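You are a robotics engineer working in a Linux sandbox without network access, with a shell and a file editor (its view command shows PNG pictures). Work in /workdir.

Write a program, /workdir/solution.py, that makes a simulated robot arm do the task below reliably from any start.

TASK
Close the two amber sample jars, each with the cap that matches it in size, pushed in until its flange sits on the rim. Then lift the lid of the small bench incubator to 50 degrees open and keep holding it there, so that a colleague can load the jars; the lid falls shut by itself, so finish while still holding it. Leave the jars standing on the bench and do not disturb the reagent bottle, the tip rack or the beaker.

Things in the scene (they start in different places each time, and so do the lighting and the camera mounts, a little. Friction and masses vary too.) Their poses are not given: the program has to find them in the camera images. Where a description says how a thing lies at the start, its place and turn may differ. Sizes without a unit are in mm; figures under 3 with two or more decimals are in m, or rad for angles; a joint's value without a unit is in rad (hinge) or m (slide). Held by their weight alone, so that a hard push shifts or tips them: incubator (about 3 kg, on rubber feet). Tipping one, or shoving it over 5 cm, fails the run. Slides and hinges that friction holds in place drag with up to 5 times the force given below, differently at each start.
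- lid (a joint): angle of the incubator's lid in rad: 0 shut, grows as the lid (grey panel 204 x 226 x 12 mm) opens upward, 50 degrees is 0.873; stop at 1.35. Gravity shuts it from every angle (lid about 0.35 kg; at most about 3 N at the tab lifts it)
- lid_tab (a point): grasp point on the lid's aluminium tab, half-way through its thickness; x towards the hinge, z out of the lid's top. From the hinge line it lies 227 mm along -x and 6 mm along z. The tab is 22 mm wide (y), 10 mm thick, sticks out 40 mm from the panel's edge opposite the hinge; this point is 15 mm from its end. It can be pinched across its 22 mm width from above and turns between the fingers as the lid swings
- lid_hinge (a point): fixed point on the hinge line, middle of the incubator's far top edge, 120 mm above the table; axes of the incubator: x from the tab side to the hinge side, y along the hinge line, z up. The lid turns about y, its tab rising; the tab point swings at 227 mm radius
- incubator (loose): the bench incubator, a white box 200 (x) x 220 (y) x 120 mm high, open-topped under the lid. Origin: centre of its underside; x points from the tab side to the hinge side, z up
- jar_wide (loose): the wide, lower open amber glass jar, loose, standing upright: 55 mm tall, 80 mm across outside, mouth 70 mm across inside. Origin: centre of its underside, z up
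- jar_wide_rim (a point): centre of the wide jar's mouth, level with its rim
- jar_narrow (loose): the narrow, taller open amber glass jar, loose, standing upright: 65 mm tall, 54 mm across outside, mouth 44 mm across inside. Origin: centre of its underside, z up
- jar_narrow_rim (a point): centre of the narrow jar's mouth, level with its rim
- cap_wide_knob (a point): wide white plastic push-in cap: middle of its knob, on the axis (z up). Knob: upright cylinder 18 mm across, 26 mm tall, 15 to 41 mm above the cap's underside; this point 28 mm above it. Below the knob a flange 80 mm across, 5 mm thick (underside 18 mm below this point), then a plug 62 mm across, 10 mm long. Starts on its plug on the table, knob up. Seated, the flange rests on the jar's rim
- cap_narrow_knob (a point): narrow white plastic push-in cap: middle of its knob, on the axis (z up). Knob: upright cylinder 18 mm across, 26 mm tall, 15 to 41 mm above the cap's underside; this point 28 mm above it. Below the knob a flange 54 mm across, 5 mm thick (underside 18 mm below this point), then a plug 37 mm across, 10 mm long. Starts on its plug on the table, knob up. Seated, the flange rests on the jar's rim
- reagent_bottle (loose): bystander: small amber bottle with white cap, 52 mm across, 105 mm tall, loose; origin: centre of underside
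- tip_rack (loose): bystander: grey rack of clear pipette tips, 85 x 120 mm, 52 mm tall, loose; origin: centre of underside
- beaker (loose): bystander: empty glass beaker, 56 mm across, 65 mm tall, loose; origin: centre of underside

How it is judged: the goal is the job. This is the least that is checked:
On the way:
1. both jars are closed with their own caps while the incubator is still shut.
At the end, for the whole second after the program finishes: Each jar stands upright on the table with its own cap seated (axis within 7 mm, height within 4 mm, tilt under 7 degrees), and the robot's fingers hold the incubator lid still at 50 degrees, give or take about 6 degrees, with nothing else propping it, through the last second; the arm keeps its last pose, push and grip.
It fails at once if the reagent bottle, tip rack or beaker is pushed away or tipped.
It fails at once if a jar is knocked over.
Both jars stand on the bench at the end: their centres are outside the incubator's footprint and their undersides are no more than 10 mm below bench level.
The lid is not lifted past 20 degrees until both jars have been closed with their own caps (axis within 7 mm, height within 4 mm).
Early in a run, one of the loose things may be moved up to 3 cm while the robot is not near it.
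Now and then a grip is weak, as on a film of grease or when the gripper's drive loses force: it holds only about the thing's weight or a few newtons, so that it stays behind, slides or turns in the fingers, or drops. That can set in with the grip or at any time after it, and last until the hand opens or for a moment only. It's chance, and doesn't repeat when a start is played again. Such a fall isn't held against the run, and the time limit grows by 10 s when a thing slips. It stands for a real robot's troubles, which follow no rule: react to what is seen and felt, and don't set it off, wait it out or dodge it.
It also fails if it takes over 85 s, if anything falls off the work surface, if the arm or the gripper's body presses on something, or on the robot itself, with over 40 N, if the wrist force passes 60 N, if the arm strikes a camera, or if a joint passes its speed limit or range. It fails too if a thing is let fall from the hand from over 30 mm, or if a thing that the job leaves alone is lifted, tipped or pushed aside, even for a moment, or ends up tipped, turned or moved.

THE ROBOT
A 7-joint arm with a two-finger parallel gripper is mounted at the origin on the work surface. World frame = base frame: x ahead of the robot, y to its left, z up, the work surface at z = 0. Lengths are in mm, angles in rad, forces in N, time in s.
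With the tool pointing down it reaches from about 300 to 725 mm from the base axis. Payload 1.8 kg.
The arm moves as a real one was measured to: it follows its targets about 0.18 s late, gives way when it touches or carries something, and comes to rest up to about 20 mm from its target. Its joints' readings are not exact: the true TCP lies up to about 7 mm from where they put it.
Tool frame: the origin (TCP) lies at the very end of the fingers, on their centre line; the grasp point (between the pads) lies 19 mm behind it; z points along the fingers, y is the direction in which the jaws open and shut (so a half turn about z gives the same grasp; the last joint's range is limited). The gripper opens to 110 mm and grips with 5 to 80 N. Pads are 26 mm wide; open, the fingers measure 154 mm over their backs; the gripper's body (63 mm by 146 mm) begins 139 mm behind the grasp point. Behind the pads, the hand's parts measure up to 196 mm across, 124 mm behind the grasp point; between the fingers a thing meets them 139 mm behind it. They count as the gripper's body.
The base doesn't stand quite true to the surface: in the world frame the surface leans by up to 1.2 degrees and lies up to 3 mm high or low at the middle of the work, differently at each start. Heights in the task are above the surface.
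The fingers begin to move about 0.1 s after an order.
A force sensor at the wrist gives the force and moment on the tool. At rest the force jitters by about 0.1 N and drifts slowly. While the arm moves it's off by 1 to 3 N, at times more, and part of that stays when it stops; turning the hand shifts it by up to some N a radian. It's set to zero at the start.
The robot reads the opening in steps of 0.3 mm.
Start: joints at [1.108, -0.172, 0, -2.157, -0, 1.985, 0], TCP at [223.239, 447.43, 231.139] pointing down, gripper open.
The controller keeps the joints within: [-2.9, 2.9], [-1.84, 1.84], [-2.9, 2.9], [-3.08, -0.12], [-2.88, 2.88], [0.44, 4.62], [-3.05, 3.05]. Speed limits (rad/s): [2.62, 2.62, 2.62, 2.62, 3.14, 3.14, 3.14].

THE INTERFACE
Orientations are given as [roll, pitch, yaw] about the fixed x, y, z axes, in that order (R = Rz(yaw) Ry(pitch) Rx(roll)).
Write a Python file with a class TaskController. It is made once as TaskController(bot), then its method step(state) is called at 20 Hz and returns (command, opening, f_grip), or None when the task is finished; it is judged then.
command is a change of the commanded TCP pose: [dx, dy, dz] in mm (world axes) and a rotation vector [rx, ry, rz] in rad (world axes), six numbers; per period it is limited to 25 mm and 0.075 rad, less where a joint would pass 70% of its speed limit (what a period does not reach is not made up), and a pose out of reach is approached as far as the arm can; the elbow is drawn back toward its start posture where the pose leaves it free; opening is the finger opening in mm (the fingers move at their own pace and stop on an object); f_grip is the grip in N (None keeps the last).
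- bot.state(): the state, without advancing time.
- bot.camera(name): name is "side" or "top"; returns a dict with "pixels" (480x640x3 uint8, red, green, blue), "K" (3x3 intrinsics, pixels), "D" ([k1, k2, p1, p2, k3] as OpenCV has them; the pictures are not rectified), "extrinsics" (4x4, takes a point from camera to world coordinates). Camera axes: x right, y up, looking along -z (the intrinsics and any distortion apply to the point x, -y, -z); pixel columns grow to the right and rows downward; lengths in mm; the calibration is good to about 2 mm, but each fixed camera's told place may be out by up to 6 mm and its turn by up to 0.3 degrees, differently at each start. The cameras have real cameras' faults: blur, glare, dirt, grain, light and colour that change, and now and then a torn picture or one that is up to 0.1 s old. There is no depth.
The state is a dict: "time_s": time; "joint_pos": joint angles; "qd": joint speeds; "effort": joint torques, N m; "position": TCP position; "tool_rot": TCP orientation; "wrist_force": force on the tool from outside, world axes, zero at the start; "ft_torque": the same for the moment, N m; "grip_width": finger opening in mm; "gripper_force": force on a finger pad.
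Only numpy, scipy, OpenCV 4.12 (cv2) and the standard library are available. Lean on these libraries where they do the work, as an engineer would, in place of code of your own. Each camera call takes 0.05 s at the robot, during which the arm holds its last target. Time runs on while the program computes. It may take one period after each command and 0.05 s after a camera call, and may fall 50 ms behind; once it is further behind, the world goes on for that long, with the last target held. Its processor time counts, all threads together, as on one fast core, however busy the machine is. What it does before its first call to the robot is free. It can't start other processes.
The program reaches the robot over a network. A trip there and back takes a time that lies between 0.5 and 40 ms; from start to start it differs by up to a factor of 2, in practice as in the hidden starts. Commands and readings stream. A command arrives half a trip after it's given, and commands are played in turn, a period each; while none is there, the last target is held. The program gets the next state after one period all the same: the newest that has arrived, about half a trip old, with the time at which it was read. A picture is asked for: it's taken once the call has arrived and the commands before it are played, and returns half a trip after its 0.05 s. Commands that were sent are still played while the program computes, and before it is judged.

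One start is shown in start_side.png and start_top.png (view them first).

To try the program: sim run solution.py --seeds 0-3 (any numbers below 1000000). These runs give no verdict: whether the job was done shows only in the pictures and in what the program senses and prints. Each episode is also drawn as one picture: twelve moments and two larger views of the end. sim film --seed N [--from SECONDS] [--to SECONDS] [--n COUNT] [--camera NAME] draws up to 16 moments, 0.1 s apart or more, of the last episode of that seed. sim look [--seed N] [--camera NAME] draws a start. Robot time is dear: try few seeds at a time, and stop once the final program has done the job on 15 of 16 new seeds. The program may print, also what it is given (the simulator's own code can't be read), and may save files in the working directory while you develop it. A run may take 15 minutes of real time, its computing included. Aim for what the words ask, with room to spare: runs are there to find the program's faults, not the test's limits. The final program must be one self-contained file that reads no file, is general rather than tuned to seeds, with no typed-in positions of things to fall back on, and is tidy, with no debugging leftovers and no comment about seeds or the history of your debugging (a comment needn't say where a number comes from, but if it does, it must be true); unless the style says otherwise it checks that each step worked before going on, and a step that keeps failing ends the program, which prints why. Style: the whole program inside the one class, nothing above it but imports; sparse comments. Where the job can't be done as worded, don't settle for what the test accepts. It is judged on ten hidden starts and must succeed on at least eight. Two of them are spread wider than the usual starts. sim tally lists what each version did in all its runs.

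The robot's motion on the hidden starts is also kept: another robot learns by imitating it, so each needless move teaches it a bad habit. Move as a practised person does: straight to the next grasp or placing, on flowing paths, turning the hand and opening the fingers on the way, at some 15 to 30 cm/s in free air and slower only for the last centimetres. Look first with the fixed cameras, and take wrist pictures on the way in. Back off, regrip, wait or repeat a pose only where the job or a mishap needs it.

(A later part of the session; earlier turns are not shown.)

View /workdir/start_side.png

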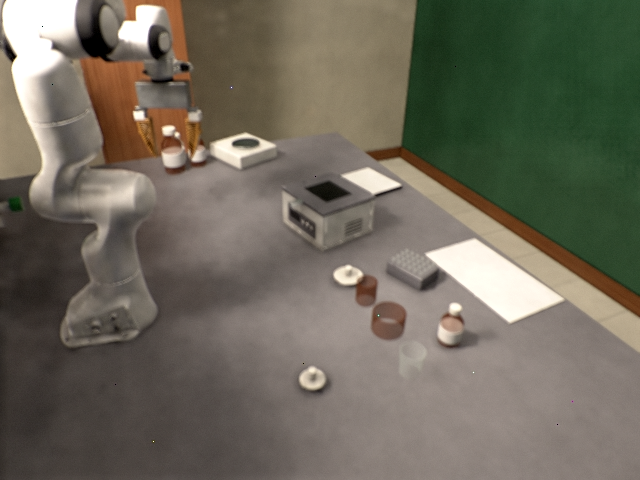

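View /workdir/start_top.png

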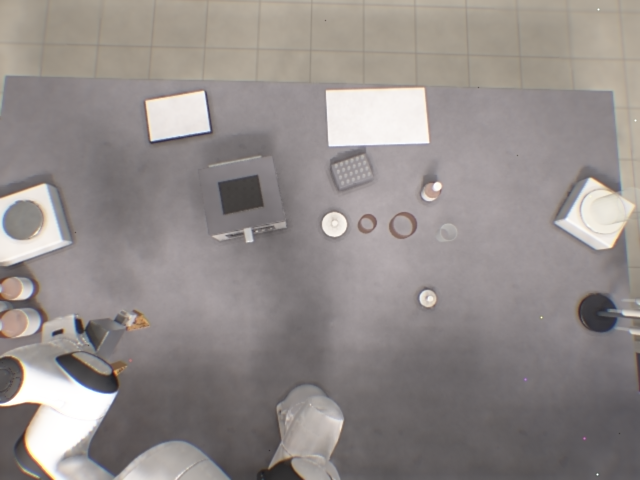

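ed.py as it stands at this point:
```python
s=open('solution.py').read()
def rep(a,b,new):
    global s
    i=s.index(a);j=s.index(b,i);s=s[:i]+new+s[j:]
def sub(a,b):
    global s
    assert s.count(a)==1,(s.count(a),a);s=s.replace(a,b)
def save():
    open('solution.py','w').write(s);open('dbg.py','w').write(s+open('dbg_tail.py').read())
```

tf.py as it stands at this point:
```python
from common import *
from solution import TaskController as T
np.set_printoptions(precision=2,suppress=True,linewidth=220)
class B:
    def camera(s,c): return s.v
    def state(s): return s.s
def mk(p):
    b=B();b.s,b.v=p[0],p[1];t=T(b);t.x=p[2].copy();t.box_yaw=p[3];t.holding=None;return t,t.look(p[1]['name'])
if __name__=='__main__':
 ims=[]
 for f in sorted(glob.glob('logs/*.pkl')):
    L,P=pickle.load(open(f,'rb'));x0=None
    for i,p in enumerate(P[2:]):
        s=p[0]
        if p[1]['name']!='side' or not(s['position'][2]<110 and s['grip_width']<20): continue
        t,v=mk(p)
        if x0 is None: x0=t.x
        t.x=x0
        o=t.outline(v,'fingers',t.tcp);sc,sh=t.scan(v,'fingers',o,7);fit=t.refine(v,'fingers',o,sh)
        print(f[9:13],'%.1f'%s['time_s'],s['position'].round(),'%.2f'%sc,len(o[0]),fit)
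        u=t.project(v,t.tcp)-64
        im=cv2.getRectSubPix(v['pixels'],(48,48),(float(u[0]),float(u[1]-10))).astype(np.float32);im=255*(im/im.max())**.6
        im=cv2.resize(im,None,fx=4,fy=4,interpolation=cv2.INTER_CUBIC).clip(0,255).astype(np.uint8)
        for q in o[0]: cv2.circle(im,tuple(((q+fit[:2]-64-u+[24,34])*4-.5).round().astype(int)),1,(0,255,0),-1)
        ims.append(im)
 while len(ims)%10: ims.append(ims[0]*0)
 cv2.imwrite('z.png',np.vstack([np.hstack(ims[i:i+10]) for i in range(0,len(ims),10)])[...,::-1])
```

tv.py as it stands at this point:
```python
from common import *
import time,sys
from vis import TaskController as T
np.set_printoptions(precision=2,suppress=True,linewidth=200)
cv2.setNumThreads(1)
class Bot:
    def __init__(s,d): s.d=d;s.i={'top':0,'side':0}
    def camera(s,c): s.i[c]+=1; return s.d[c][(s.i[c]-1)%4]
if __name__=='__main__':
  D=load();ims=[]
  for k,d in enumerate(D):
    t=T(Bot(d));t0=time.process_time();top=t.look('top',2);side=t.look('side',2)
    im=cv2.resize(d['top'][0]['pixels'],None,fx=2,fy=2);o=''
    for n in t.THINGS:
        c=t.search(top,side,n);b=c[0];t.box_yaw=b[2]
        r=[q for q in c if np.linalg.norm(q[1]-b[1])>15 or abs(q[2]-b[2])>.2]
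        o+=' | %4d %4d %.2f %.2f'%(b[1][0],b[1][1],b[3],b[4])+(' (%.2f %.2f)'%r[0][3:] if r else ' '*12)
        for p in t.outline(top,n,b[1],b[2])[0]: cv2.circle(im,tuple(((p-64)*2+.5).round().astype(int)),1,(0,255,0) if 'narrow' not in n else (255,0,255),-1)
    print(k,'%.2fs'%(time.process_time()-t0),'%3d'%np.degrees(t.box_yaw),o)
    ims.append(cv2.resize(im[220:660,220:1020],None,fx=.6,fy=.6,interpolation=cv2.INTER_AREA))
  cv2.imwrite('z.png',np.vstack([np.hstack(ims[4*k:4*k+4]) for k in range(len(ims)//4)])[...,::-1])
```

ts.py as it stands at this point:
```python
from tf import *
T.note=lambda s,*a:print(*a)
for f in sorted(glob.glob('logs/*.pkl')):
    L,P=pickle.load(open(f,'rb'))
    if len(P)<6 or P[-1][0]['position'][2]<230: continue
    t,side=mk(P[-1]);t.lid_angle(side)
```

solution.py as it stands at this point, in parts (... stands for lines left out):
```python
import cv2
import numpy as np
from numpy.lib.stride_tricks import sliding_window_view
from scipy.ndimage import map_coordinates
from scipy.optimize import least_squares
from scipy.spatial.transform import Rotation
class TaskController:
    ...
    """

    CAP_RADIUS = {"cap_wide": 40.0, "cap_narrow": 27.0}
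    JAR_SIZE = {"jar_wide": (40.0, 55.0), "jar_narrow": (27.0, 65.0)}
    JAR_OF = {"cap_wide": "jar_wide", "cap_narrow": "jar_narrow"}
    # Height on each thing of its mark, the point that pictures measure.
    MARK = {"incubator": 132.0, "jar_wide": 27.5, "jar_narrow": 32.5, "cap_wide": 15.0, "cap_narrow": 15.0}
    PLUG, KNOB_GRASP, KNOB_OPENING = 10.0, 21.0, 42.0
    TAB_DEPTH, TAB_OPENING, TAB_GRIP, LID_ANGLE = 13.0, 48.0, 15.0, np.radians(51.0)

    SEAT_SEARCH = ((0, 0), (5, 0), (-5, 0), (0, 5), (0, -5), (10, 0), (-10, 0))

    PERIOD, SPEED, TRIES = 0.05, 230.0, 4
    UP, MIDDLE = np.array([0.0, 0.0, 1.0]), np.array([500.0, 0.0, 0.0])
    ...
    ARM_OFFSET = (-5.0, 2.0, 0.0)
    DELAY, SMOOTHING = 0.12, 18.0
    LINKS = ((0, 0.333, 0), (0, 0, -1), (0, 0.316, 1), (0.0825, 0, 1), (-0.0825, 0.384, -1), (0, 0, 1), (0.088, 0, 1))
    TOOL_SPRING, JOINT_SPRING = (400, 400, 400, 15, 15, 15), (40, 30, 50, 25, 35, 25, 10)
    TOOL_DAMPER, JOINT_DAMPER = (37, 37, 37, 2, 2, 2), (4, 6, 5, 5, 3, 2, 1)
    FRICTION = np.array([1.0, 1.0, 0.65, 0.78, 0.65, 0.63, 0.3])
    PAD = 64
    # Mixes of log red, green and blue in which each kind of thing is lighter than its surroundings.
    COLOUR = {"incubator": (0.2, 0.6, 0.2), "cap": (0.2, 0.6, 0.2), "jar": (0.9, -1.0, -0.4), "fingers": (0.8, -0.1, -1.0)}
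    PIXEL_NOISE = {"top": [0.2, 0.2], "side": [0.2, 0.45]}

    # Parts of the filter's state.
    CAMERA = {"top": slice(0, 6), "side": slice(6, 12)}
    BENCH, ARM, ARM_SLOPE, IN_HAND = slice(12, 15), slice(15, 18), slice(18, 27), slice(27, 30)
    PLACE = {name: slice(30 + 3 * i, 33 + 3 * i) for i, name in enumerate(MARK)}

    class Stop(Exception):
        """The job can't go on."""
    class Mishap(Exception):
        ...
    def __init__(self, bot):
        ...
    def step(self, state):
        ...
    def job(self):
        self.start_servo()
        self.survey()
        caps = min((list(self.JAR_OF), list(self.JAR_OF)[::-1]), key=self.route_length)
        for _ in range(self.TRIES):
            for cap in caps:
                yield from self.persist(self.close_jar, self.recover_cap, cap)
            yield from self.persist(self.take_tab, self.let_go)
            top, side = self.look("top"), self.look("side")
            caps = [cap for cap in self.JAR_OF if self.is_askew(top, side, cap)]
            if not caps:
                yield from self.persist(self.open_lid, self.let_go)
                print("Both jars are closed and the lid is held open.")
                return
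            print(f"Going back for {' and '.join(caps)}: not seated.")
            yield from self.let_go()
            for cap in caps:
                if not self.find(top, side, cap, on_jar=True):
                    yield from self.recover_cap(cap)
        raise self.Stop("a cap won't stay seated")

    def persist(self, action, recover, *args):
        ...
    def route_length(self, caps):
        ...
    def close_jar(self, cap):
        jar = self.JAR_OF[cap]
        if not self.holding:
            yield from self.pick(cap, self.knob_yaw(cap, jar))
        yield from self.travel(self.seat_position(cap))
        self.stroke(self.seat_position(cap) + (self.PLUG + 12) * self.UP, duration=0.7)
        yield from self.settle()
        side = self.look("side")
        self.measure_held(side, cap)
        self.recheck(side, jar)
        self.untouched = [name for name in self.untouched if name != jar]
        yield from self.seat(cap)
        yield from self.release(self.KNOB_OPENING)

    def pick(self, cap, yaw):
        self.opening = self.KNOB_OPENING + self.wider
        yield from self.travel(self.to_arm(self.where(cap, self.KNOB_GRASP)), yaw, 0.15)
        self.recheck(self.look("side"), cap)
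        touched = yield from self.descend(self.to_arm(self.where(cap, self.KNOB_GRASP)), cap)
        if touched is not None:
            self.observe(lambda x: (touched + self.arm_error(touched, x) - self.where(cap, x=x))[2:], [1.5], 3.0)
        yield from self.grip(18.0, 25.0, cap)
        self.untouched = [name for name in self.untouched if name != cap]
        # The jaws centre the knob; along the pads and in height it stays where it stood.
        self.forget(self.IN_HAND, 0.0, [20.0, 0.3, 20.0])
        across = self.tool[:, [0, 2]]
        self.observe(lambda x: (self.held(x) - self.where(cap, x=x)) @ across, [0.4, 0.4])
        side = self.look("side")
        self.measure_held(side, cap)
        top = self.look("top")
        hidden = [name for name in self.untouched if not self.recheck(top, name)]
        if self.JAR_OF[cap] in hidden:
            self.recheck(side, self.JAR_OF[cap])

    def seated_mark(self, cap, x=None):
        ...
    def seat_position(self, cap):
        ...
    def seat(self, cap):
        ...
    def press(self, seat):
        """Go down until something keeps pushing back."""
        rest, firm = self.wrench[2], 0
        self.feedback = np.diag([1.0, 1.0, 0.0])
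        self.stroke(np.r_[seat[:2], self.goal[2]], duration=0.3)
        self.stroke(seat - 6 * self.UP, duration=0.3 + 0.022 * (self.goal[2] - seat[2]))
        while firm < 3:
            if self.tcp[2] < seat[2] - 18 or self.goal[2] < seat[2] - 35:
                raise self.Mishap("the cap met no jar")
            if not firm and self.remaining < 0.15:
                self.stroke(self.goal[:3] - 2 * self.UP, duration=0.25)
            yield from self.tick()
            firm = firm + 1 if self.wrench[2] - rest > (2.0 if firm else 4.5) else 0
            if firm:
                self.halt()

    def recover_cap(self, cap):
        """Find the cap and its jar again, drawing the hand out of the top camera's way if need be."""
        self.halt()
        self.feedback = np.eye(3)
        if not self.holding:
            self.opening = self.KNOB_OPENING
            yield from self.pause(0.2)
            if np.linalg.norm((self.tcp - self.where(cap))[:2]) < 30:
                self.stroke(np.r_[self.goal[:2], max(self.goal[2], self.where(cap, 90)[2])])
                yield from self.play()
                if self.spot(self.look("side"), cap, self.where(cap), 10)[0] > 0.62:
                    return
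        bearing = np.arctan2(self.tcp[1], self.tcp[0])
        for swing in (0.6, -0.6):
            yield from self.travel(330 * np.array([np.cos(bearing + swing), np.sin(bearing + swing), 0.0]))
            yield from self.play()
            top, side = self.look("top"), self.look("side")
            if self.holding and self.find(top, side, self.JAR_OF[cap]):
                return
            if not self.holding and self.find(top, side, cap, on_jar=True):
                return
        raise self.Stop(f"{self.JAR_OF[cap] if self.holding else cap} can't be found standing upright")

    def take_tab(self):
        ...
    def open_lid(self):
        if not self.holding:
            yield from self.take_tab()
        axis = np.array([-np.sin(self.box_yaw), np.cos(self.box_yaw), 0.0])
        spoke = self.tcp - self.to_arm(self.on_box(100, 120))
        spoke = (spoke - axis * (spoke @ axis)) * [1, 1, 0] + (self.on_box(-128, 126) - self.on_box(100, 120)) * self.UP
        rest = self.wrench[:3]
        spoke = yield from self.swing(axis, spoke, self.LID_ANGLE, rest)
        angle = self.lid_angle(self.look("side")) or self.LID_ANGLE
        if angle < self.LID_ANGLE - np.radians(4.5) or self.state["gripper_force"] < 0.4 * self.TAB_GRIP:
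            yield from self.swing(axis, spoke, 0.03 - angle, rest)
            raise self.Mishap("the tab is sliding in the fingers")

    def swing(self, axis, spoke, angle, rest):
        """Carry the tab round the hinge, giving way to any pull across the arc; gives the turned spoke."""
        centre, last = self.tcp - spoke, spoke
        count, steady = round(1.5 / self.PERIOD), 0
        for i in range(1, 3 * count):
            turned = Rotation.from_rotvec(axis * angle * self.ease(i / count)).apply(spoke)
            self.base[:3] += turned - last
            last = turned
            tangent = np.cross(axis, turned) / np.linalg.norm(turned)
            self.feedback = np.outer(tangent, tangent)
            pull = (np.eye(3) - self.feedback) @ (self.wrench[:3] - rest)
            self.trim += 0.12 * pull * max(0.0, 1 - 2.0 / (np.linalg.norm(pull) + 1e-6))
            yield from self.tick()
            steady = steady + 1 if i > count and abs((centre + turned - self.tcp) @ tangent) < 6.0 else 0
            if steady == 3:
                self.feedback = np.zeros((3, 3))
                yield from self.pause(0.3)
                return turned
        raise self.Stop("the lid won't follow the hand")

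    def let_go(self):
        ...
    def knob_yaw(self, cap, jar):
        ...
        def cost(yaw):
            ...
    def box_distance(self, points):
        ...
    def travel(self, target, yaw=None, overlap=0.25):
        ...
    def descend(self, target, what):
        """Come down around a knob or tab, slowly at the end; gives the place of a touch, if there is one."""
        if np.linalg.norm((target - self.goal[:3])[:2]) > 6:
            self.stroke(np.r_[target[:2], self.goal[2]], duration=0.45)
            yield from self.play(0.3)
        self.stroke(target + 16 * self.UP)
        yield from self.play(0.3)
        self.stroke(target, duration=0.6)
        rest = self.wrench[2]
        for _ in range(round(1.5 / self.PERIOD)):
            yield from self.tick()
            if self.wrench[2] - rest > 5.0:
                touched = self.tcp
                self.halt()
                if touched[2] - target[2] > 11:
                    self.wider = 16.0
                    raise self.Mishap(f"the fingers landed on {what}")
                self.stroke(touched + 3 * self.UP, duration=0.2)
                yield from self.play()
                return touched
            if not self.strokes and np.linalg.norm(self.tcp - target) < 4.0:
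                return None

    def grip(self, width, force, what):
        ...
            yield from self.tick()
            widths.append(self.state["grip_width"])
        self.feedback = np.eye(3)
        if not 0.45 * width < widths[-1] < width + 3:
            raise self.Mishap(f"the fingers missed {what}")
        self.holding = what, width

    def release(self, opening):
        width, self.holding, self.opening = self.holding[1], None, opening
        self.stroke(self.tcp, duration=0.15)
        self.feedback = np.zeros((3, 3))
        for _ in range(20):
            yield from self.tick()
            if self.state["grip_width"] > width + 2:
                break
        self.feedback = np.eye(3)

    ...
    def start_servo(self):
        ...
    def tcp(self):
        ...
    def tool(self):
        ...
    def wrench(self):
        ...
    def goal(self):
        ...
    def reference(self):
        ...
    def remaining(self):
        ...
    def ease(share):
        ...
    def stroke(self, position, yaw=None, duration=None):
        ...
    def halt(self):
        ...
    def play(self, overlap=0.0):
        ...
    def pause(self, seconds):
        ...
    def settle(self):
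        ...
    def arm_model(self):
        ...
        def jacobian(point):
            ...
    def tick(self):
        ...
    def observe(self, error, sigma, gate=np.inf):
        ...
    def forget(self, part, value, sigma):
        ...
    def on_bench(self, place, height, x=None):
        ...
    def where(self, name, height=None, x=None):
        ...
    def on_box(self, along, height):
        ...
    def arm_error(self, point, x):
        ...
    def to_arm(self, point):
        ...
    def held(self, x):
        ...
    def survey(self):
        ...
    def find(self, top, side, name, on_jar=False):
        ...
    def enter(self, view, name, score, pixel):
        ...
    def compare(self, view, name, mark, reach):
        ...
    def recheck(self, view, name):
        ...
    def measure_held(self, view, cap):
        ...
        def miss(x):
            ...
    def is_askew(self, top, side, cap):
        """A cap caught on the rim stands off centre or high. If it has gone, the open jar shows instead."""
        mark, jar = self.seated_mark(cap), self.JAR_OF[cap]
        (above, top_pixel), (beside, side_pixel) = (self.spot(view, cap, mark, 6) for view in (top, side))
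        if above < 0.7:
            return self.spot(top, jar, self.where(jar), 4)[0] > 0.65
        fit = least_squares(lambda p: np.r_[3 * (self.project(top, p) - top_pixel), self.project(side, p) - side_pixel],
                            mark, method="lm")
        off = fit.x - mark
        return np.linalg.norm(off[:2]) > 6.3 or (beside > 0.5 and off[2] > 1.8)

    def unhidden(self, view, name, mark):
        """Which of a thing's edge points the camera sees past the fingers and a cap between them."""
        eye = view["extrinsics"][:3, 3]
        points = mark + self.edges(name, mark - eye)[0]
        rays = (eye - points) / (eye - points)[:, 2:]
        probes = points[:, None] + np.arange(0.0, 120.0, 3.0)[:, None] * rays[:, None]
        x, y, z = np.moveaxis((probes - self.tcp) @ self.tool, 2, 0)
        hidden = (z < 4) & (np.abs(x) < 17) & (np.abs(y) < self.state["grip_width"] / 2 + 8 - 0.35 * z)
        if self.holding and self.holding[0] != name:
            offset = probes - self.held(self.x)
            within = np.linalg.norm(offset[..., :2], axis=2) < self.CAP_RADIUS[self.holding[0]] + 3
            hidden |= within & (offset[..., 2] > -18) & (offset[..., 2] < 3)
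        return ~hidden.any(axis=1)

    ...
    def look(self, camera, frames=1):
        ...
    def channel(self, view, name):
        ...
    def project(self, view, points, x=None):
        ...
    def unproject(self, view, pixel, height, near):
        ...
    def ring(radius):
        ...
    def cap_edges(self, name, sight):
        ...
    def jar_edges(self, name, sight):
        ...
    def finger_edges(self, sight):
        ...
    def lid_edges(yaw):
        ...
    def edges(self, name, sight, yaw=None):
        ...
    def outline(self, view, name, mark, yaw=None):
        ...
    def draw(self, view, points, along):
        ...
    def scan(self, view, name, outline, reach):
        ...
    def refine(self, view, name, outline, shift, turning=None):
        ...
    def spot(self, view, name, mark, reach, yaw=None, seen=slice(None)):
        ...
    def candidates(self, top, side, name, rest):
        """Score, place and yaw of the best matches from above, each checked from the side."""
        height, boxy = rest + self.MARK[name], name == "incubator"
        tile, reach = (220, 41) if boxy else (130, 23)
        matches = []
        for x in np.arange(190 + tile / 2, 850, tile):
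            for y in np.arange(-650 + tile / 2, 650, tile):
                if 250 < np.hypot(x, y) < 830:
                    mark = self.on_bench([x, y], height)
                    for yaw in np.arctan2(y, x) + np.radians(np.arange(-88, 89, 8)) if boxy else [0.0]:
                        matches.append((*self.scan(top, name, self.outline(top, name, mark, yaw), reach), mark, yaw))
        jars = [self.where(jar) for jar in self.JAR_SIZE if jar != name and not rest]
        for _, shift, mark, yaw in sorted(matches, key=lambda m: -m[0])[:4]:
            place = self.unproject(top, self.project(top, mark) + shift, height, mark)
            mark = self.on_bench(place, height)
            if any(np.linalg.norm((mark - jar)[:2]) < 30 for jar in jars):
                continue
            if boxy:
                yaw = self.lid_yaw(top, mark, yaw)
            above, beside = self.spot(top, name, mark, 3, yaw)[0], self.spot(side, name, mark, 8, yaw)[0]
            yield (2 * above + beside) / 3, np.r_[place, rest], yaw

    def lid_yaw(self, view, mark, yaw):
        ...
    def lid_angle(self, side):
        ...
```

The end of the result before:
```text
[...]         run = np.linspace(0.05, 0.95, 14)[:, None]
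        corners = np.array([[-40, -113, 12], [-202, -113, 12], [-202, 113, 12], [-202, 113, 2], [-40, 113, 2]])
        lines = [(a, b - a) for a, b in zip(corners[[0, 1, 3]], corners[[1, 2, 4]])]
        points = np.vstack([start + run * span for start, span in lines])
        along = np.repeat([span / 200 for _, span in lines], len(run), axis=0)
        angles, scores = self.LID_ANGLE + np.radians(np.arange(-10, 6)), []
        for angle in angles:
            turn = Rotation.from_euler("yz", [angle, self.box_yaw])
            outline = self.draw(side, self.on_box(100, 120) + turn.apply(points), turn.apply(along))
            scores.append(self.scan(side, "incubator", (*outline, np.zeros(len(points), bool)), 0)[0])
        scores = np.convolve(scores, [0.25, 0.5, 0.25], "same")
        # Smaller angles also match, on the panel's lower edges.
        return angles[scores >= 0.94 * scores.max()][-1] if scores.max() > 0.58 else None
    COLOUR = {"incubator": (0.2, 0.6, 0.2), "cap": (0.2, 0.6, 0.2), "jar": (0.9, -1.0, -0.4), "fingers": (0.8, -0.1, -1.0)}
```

```bash
cd /workdir; python3 - <<'E'
from ed import *
import ed
rep("    PLUG, KNOB_GRASP","    # Parts of the filter",'''    PLUG, KNOB_GRASP, KNOB_OPENING, KNOB_GRIP = 10.0, 21.0, 38.0, 25.0
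    TAB_DEPTH, TAB_OPENING, TAB_GRIP = 13.0, 48.0, 15.0
    # The loaded hand stops about a degree short.
    LID_ANGLE = np.radians(51.0)
    # Along and across the side camera's line of sight.
    SEAT_SEARCH = ((0, 0), (5, 0), (-5, 0), (0, 5), (0, -5), (10, 0), (-10, 0))
    PERIOD, SPEED, TRIES = 0.05, 230.0, 4
    UP, MIDDLE = np.array([0.0, 0.0, 1.0]), np.array([500.0, 0.0, 0.0])

    # The arm, in SI units.
    LINKS = ((0, 0.333, 0), (0, 0, -1), (0, 0.316, 1), (0.0825, 0, 1), (-0.0825, 0.384, -1), (0, 0, 1), (0.088, 0, 1))
    TOOL_SPRING, JOINT_SPRING = (400, 400, 400, 15, 15, 15), (40, 30, 50, 25, 35, 25, 10)
    TOOL_DAMPER, JOINT_DAMPER = (37, 37, 37, 2, 2, 2), (4, 6, 5, 5, 3, 2, 1)
    FRICTION = np.array([1.0, 1.0, 0.65, 0.78, 0.65, 0.63, 0.3])
    DELAY, SMOOTHING = 0.12, 18.0
    # Usual offset of the true TCP from its reading, in mm: radial, tangential, up.
    ARM_OFFSET = (-5.0, 2.0, 0.0)

    # Mixes of log red, green and blue in which each kind of thing is lighter than its surroundings.
    COLOUR = {"incubator": (0.2, 0.6, 0.2), "cap": (0.2, 0.6, 0.2),
              "jar": (0.9, -1.0, -0.4), "fingers": (0.8, -0.1, -1.0)}
    PIXEL_NOISE = {"top": [0.2, 0.2], "side": [0.2, 0.45]}
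    PAD = 64

''')
sub("self.grip(18.0, 25.0, cap)","self.grip(18.0, self.KNOB_GRIP, cap)")
sub("self.wider = 16.0","self.wider = 18.0")
sub("self.release(self.KNOB_OPENING)","self.release()")
sub("def release(self, opening):","def release(self):")
sub("self.holding[1], None, opening","self.holding[1], None, self.KNOB_OPENING")
rep("        (above, top_pixel), (beside","    def unhidden",'''        above, top_pixel = self.spot(top, cap, mark, 6)
        if above < 0.7:
            return self.spot(top, jar, self.where(jar), 4)[0] > 0.65
        height = mark[2] - self.on_bench(mark, 0.0)[2]
        off = self.on_bench(self.unproject(top, top_pixel, height, mark), height) - mark
        beside, side_pixel = self.spot(side, cap, mark, 3)
        fit = least_squares(lambda p: np.r_[3 * (self.project(top, p) - top_pixel), self.project(side, p) - side_pixel],
                            mark, method="lm")
        return np.linalg.norm(off) > 6.3 or (beside > 0.5 and fit.x[2] - mark[2] > 1.8)

''')
sub("-m[0])[:4]:","-m[0])[:6]:")
sub('''                yield from self.persist(self.open_lid, self.let_go)
                print("Both jars are closed and the lid is held open.")
''','''                angle = yield from self.persist(self.open_lid, self.let_go)
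                seen = f", seen at {np.degrees(angle):.0f} degrees" if angle else ""
                print(f"Both jars are closed and the lid is held open{seen}.")
''')
sub('''        angle = self.lid_angle(self.look("side")) or self.LID_ANGLE
''','''        seen = self.lid_angle(self.look("side"))
        angle = seen or self.LID_ANGLE
''')
sub('''sliding in the fingers")
''','''sliding in the fingers")
        return seen
''')
sub("Find the cap and its jar again, drawing","Find the cap again, or its jar if the cap is held, drawing")
sub("the hand out of the top camera's way if need be","the hand out of the way if need be")
save()
E
awk 'length>120' solution.py; sed -n 310,470p solution.py; cat > ts.py <<'E'
from tf import *
for f in sorted(glob.glob('logs/*.pkl')):
    L,P=pickle.load(open(f,'rb'))
    if len(P)<6 or P[-1][0]['position'][2]<230: continue
    for i,p in enumerate(P[:-1]):
      if p[1]['name']=='top' and p[0]['grip_width']<25 and 80<p[0]['position'][2]<150:
        t,top=mk(p);_,side=mk(P[i+1]);print(f[9:13],[bool(t.is_askew(top,side,c)) for c in t.JAR_OF],end='; ')
t,top=mk(P[0]);_,side=mk(P[1]);t.x=P[2][2];print('\nopen',[t.is_askew(top,side,c) for c in t.JAR_OF])
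for d in load():
    from tv import Bot
    b=Bot(d);b.state=lambda:d['st'];t=T(b);t.survey();top,side=t.look('top'),t.look('side');print([int(t.is_askew(top,side,c)) for c in t.JAR_OF],t.where('cap_narrow')[:2].round(),t.where('jar_narrow')[:2].round(),end=';')
E
python3 ts.py
```

```text
                touched = self.tcp
                self.halt()
                if touched[2] - target[2] > 11:
                    self.wider = 18.0
                    raise self.Mishap(f"the fingers landed on {what}")
                self.stroke(touched + 3 * self.UP, duration=0.2)
                yield from self.play()
                return touched
            if not self.strokes and np.linalg.norm(self.tcp - target) < 4.0:
                return None

    def grip(self, width, force, what):
        self.opening, self.force = 0.0, force
        self.feedback = np.zeros((3, 3))
        widths = []
        while len(widths) < 30 and not (len(widths) > 4 and widths[-1] < width + 3 and np.ptp(widths[-3:]) < 0.4):
            yield from self.tick()
            widths.append(self.state["grip_width"])
        self.feedback = np.eye(3)
        if not 0.45 * width < widths[-1] < width + 3:
            raise self.Mishap(f"the fingers missed {what}")
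        self.holding = what, width

    def release(self):
        width, self.holding, self.opening = self.holding[1], None, self.KNOB_OPENING
        self.stroke(self.tcp, duration=0.15)
        self.feedback = np.zeros((3, 3))
        for _ in range(20):
            yield from self.tick()
            if self.state["grip_width"] > width + 2:
                break
        self.feedback = np.eye(3)

    # ---- servo ----

    def start_servo(self):
        self.base = np.r_[self.tcp, self.state["tool_rot"][2]]
        self.path, self.pace, self.expected = self.base.copy(), np.zeros(4), self.tcp
        self.sent, self.sent_turn = self.tcp, Rotation.from_matrix(self.tool)
        self.history = [np.r_[self.state["time_s"], self.tcp]]
        self.strokes, self.holding = [], None
        self.trim, self.slack = np.zeros(3), np.zeros(7)
        self.feedback = np.eye(3)
        self.opening, self.force = self.state["grip_width"], 20.0

    @property
    def tcp(self):
        return np.array(self.state["position"], float)

    @property
    def tool(self):
        return Rotation.from_euler("xyz", self.state["tool_rot"]).as_matrix()

    @property
    def wrench(self):
        return np.r_[self.state["wrist_force"], self.state["ft_torque"]]

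    @property
    def goal(self):
        return self.base + sum(move for move, _, _ in self.strokes)

    @property
    def reference(self):
        return self.base + sum(move * self.ease(done / count) for move, done, count in self.strokes)

    @property
    def remaining(self):
        return max((count - done for _, done, count in self.strokes), default=0) * self.PERIOD

    @staticmethod
    def ease(share):
        return 0.5 - 0.5 * np.cos(np.pi * min(share, 1.0))

    def stroke(self, position, yaw=None, duration=None):
        move = np.r_[position, self.goal[3] if yaw is None else yaw] - self.goal
        needed = max(0.3 + np.linalg.norm(move[:3]) / self.SPEED, abs(move[3]) / 0.8)
        self.strokes.append((move, 0, int(np.ceil((duration or needed) / self.PERIOD))))

    def halt(self):
        self.base, self.strokes = self.reference, []

    def play(self, overlap=0.0):
        while self.remaining > overlap + 1e-6:
            yield from self.tick()

    def pause(self, seconds):
        for _ in range(round(seconds / self.PERIOD)):
            yield from self.tick()

    def settle(self):
        yield from self.play()
        for _ in range(round(0.8 / self.PERIOD)):
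            before = self.tcp
            yield from self.tick()
            if np.linalg.norm(self.tcp - self.goal[:3]) < 4.0 and np.linalg.norm(self.tcp - before) < 0.8:
                return

    def arm_model(self):
        """The TCP's Jacobian and the arm's joint-space stiffness, damping and inertia, in SI units."""
        turn, origin, axes, origins = np.eye(3), np.zeros(3), [], []
        for angle, (offset, length, twist) in zip(self.state["joint_pos"], self.LINKS):
            origin = origin + offset * turn[:, 0]
            turn = turn @ Rotation.from_euler("XZ", [twist * np.pi / 2, angle]).as_matrix()
            origin = origin + length * turn[:, 2]
            axes.append(turn[:, 2])
            origins.append(origin)
        axes, origins = np.array(axes), np.array(origins)

        def jacobian(point):
            return np.vstack([np.cross(axes, point - origins).T, axes.T])

        flange = jacobian(origin + 0.107 * axes[6])
        elbow, wrist = jacobian(origins[3])[:3] * (np.arange(7) < 3), jacobian(origins[5])[:3] * (np.arange(7) < 5)
        stiffness = flange.T * self.TOOL_SPRING @ flange + np.diag(self.JOINT_SPRING)
        damping = flange.T * self.TOOL_DAMPER @ flange + np.diag(self.JOINT_DAMPER)
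        inertia = 6.0 * elbow.T @ elbow + 4.0 * wrist.T @ wrist + 2.5 * flange[:3].T @ flange[:3] + 0.1 * np.eye(7)
        return jacobian(self.tcp / 1000), stiffness, damping, inertia

    def tick(self):
        """One period: follow the strokes, leading the arm by what its friction, damping and inertia hold it back."""
        if self.holding and self.state["grip_width"] < 0.4 * self.holding[1]:
            what, self.holding = self.holding[0], None
            raise self.Mishap(f"{what} slipped from the fingers")
        self.base = self.base + sum(move for move, done, count in self.strokes if done + 1 >= count)
        self.strokes = [(move, done + 1, count) for move, done, count in self.strokes if done + 1 < count]
        reference, now = self.reference, self.state["time_s"]

        rate, dt = self.SMOOTHING, self.PERIOD
        accel = (rate ** 2 * (reference - self.path) - (2 * rate + rate ** 2 * dt) * self.pace) / (1 + rate * dt) ** 2
        self.pace = self.pace + accel * dt
        self.path = self.path + self.pace * dt
        self.history = self.history[-8:] + [np.r_[now, self.path[:3]]]
        times, *track = np.array(self.history).T
        self.expected = np.array([np.interp(now - self.DELAY, times, column) for column in track])
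        error = self.feedback @ (self.expected - self.tcp)
        self.trim = np.clip(self.trim + 0.06 * error, -20, 20)

        jacobian, stiffness, damping, inertia = self.arm_model()
        inverse, to_si = np.linalg.pinv(jacobian), np.diag([1e-3] * 3 + [1.0] * 3)[:, [0, 1, 2, 5]]
        speeds = inverse @ to_si @ self.pace
        drift = (np.eye(7) - inverse @ jacobian) @ self.state["qd"]
        wanted = speeds + drift + inverse[:, :3] @ error * 2e-3
        self.slack = np.clip(self.slack + np.clip(wanted * dt / 0.0012, -0.8, 0.8), -1, 1)
        torque = self.FRICTION * self.slack + damping @ (speeds + drift) + inertia @ inverse @ to_si @ accel
        lead = jacobian @ np.linalg.solve(stiffness, torque)
        position = self.path[:3] + 1000 * lead[:3] + self.trim + 0.4 * error
        turn = Rotation.from_rotvec(lead[3:]) * Rotation.from_euler("xyz", [np.pi, 0.0, self.path[3]])

        move, twist = position - self.sent, (turn * self.sent_turn.inv()).as_rotvec()
        move, twist = move / max(1.0, np.linalg.norm(move) / 24), twist / max(1.0, np.linalg.norm(twist) / 0.07)
        self.sent, self.sent_turn = self.sent + move, Rotation.from_rotvec(twist) * self.sent_turn
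        yield np.r_[move, twist], self.opening, self.force

    # ---- estimation ----

    def observe(self, error, sigma, gate=np.inf):
        """Kalman update towards error(x) = 0, unless that is more than gate deviations away."""
        miss = error(self.x)
        slope = np.stack([(error(self.x + d) - miss) / 1e-4 for d in 1e-4 * np.eye(len(self.x))], axis=1)
        weight = np.linalg.inv(slope @ self.cov @ slope.T + np.diag(np.square(sigma)))
        if miss @ weight @ miss > gate ** 2:
7552 [False, False]; 6822 [False, False]; 6860 [False, False]; 6903 [False, False]; 6927 [False, False]; 1043 [False, False]; 0499 [False, True]; 0499 [False, False]; 0499 [False, False]; 1479 [True, False]; 1676 [False, False]; 1676 [False, False]; 1994 [False, False]; 2011 [False, False]; 2144 [False, False]; 3813 [False, False]; 4070 [False, False]; 5270 [True, False]; 5270 [False, False]; 9445 [False, False]; 
open [True, True]
[1, 1] [ 446. -164.] [613. -98.];[1, 1] [550. -89.] [681.  20.];[1, 1] [ 409. -315.] [565.  25.];[1, 1] [536. -81.] [ 664. -204.];[1, 1] [ 454. -328.] [ 571. -130.];[1, 1] [582. -35.] [ 462. -269.];[1, 1] [ 376. -244.] [ 509. -381.];[1, 1] [ 482. -220.] [687.  48.];[1, 1] [ 420. -259.] [ 498. -354.];[1, 1] [ 475. -208.] [ 483. -408.];[1, 1] [ 446. -237.] [694. -35.];[1, 1] [ 511. -382.] [507. -62.];[1, 1] [ 561. -246.] [ 648. -184.];[1, 1] [ 428. -231.] [563.  28.];[1, 1] [ 554. -158.] [ 639. -235.];[1, 1] [ 363. -379.] [584. -89.];[1, 1] [ 484. -185.] [ 690. -151.];[1, 1] [ 478. -301.] [ 648. -243.];[1, 1] [ 417. -286.] [ 646. -271.];[1, 1] [436.  30.] [ 520. -357.];[1, 1] [ 428. -309.] [ 521. -312.];[1, 1] [474.  15.] [ 521. -349.];[1, 1] [505. -47.] [ 579. -352.];[1, 1] [ 518. -284.] [ 627. -156.];
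```

```bash
cd /workdir; python3 - <<'E'
from ed import *
import ed
sub('''    def wrench(self):
        return np.r_[self.state["wrist_force"], self.state["ft_torque"]]''','''    def load(self):
        return np.array(self.state["wrist_force"], float)''')
ed.s=ed.s.replace("self.wrench[:3]","self.load").replace("self.wrench","self.load")
sub("        self.slack = np.clip(","        # Friction changes side as a joint's wanted motion reverses.\n        self.slack = np.clip(")
sub("        self.feedback = np.eye(3)\n        self.opening, self.force = self.state","        # Projects the tracking error on the directions in which it is corrected.\n        self.feedback = np.eye(3)\n        self.opening, self.force = self.state")
sub("        self.strokes.append((move, 0, int(np.ceil((duration or needed) / self.PERIOD))))","        self.strokes.append((move, 0, int(np.ceil((duration or needed) / self.PERIOD - 1e-6))))")
save()
E
sim run solution.py --seeds 1000-1007 | tee fin1.txt
```

```text
seed 1000: ran (22.95 s, 0.67 s of it while the program computed)
  peaks (forces smoothed over 0.04 s; joint_speed as a share of its limit): {'wrist_N': 7.78, 'joint_speed': 0.28}
  printed:
    Both jars are closed and the lid is held open, seen at 50 degrees.
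seed 1001: ran (22.54 s, 0.59 s of it while the program computed)
  peaks (forces smoothed over 0.04 s; joint_speed as a share of its limit): {'wrist_N': 7.14, 'joint_speed': 0.41}
  printed:
    Both jars are closed and the lid is held open, seen at 51 degrees.
seed 1002: ran (23.53 s, 0.69 s of it while the program computed)
  peaks (forces smoothed over 0.04 s; joint_speed as a share of its limit): {'wrist_N': 6.57, 'joint_speed': 0.4}
  printed:
    Both jars are closed and the lid is held open, seen at 50 degrees.
seed 1003: ran (20.93 s, 0.78 s of it while the program computed)
  peaks (forces smoothed over 0.04 s; joint_speed as a share of its limit): {'wrist_N': 7.38, 'joint_speed': 0.34}
  printed:
    Both jars are closed and the lid is held open, seen at 51 degrees.
seed 1004: ran (22.3 s, 0.57 s of it while the program computed)
  peaks (forces smoothed over 0.04 s; joint_speed as a share of its limit): {'wrist_N': 8.36, 'joint_speed': 0.39}
  printed:
    Both jars are closed and the lid is held open, seen at 50 degrees.
seed 1005: ran (23.14 s, 0.52 s of it while the program computed)
  peaks (forces smoothed over 0.04 s; joint_speed as a share of its limit): {'wrist_N': 6.56, 'joint_speed': 0.37}
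  printed:
    Both jars are closed and the lid is held open, seen at 48 degrees.
seed 1006: ran (23.52 s, 0.77 s of it while the program computed)
  peaks (forces smoothed over 0.04 s; joint_speed as a share of its limit): {'wrist_N': 7.29, 'joint_speed': 0.36}
  printed:
    Both jars are closed and the lid is held open, seen at 50 degrees.
seed 1007: ran (41.68 s, 0.55 s of it while the program computed)
  peaks (forces smoothed over 0.04 s; joint_speed as a share of its limit): {'wrist_N': 8.41, 'joint_speed': 0.42}
  printed:
    Going back for cap_wide: not seated.
    Trying again: cap_wide slipped from the fingers.
    Both jars are closed and the lid is held open, seen at 49 degrees.
seed 1000 drawn, picture: /workdir/pics/film_58_1000.png
seed 1001 drawn, picture: /workdir/pics/film_58_1001.png
seed 1002 drawn, picture: /workdir/pics/film_58_1002.png
seed 1003 drawn, picture: /workdir/pics/film_58_1003.png
seed 1004 drawn, picture: /workdir/pics/film_58_1004.png
seed 1005 drawn, picture: /workdir/pics/film_58_1005.png
seed 1006 drawn, picture: /workdir/pics/film_58_1006.png
seed 1007 drawn, picture: /workdir/pics/film_58_1007.png
8 run
```

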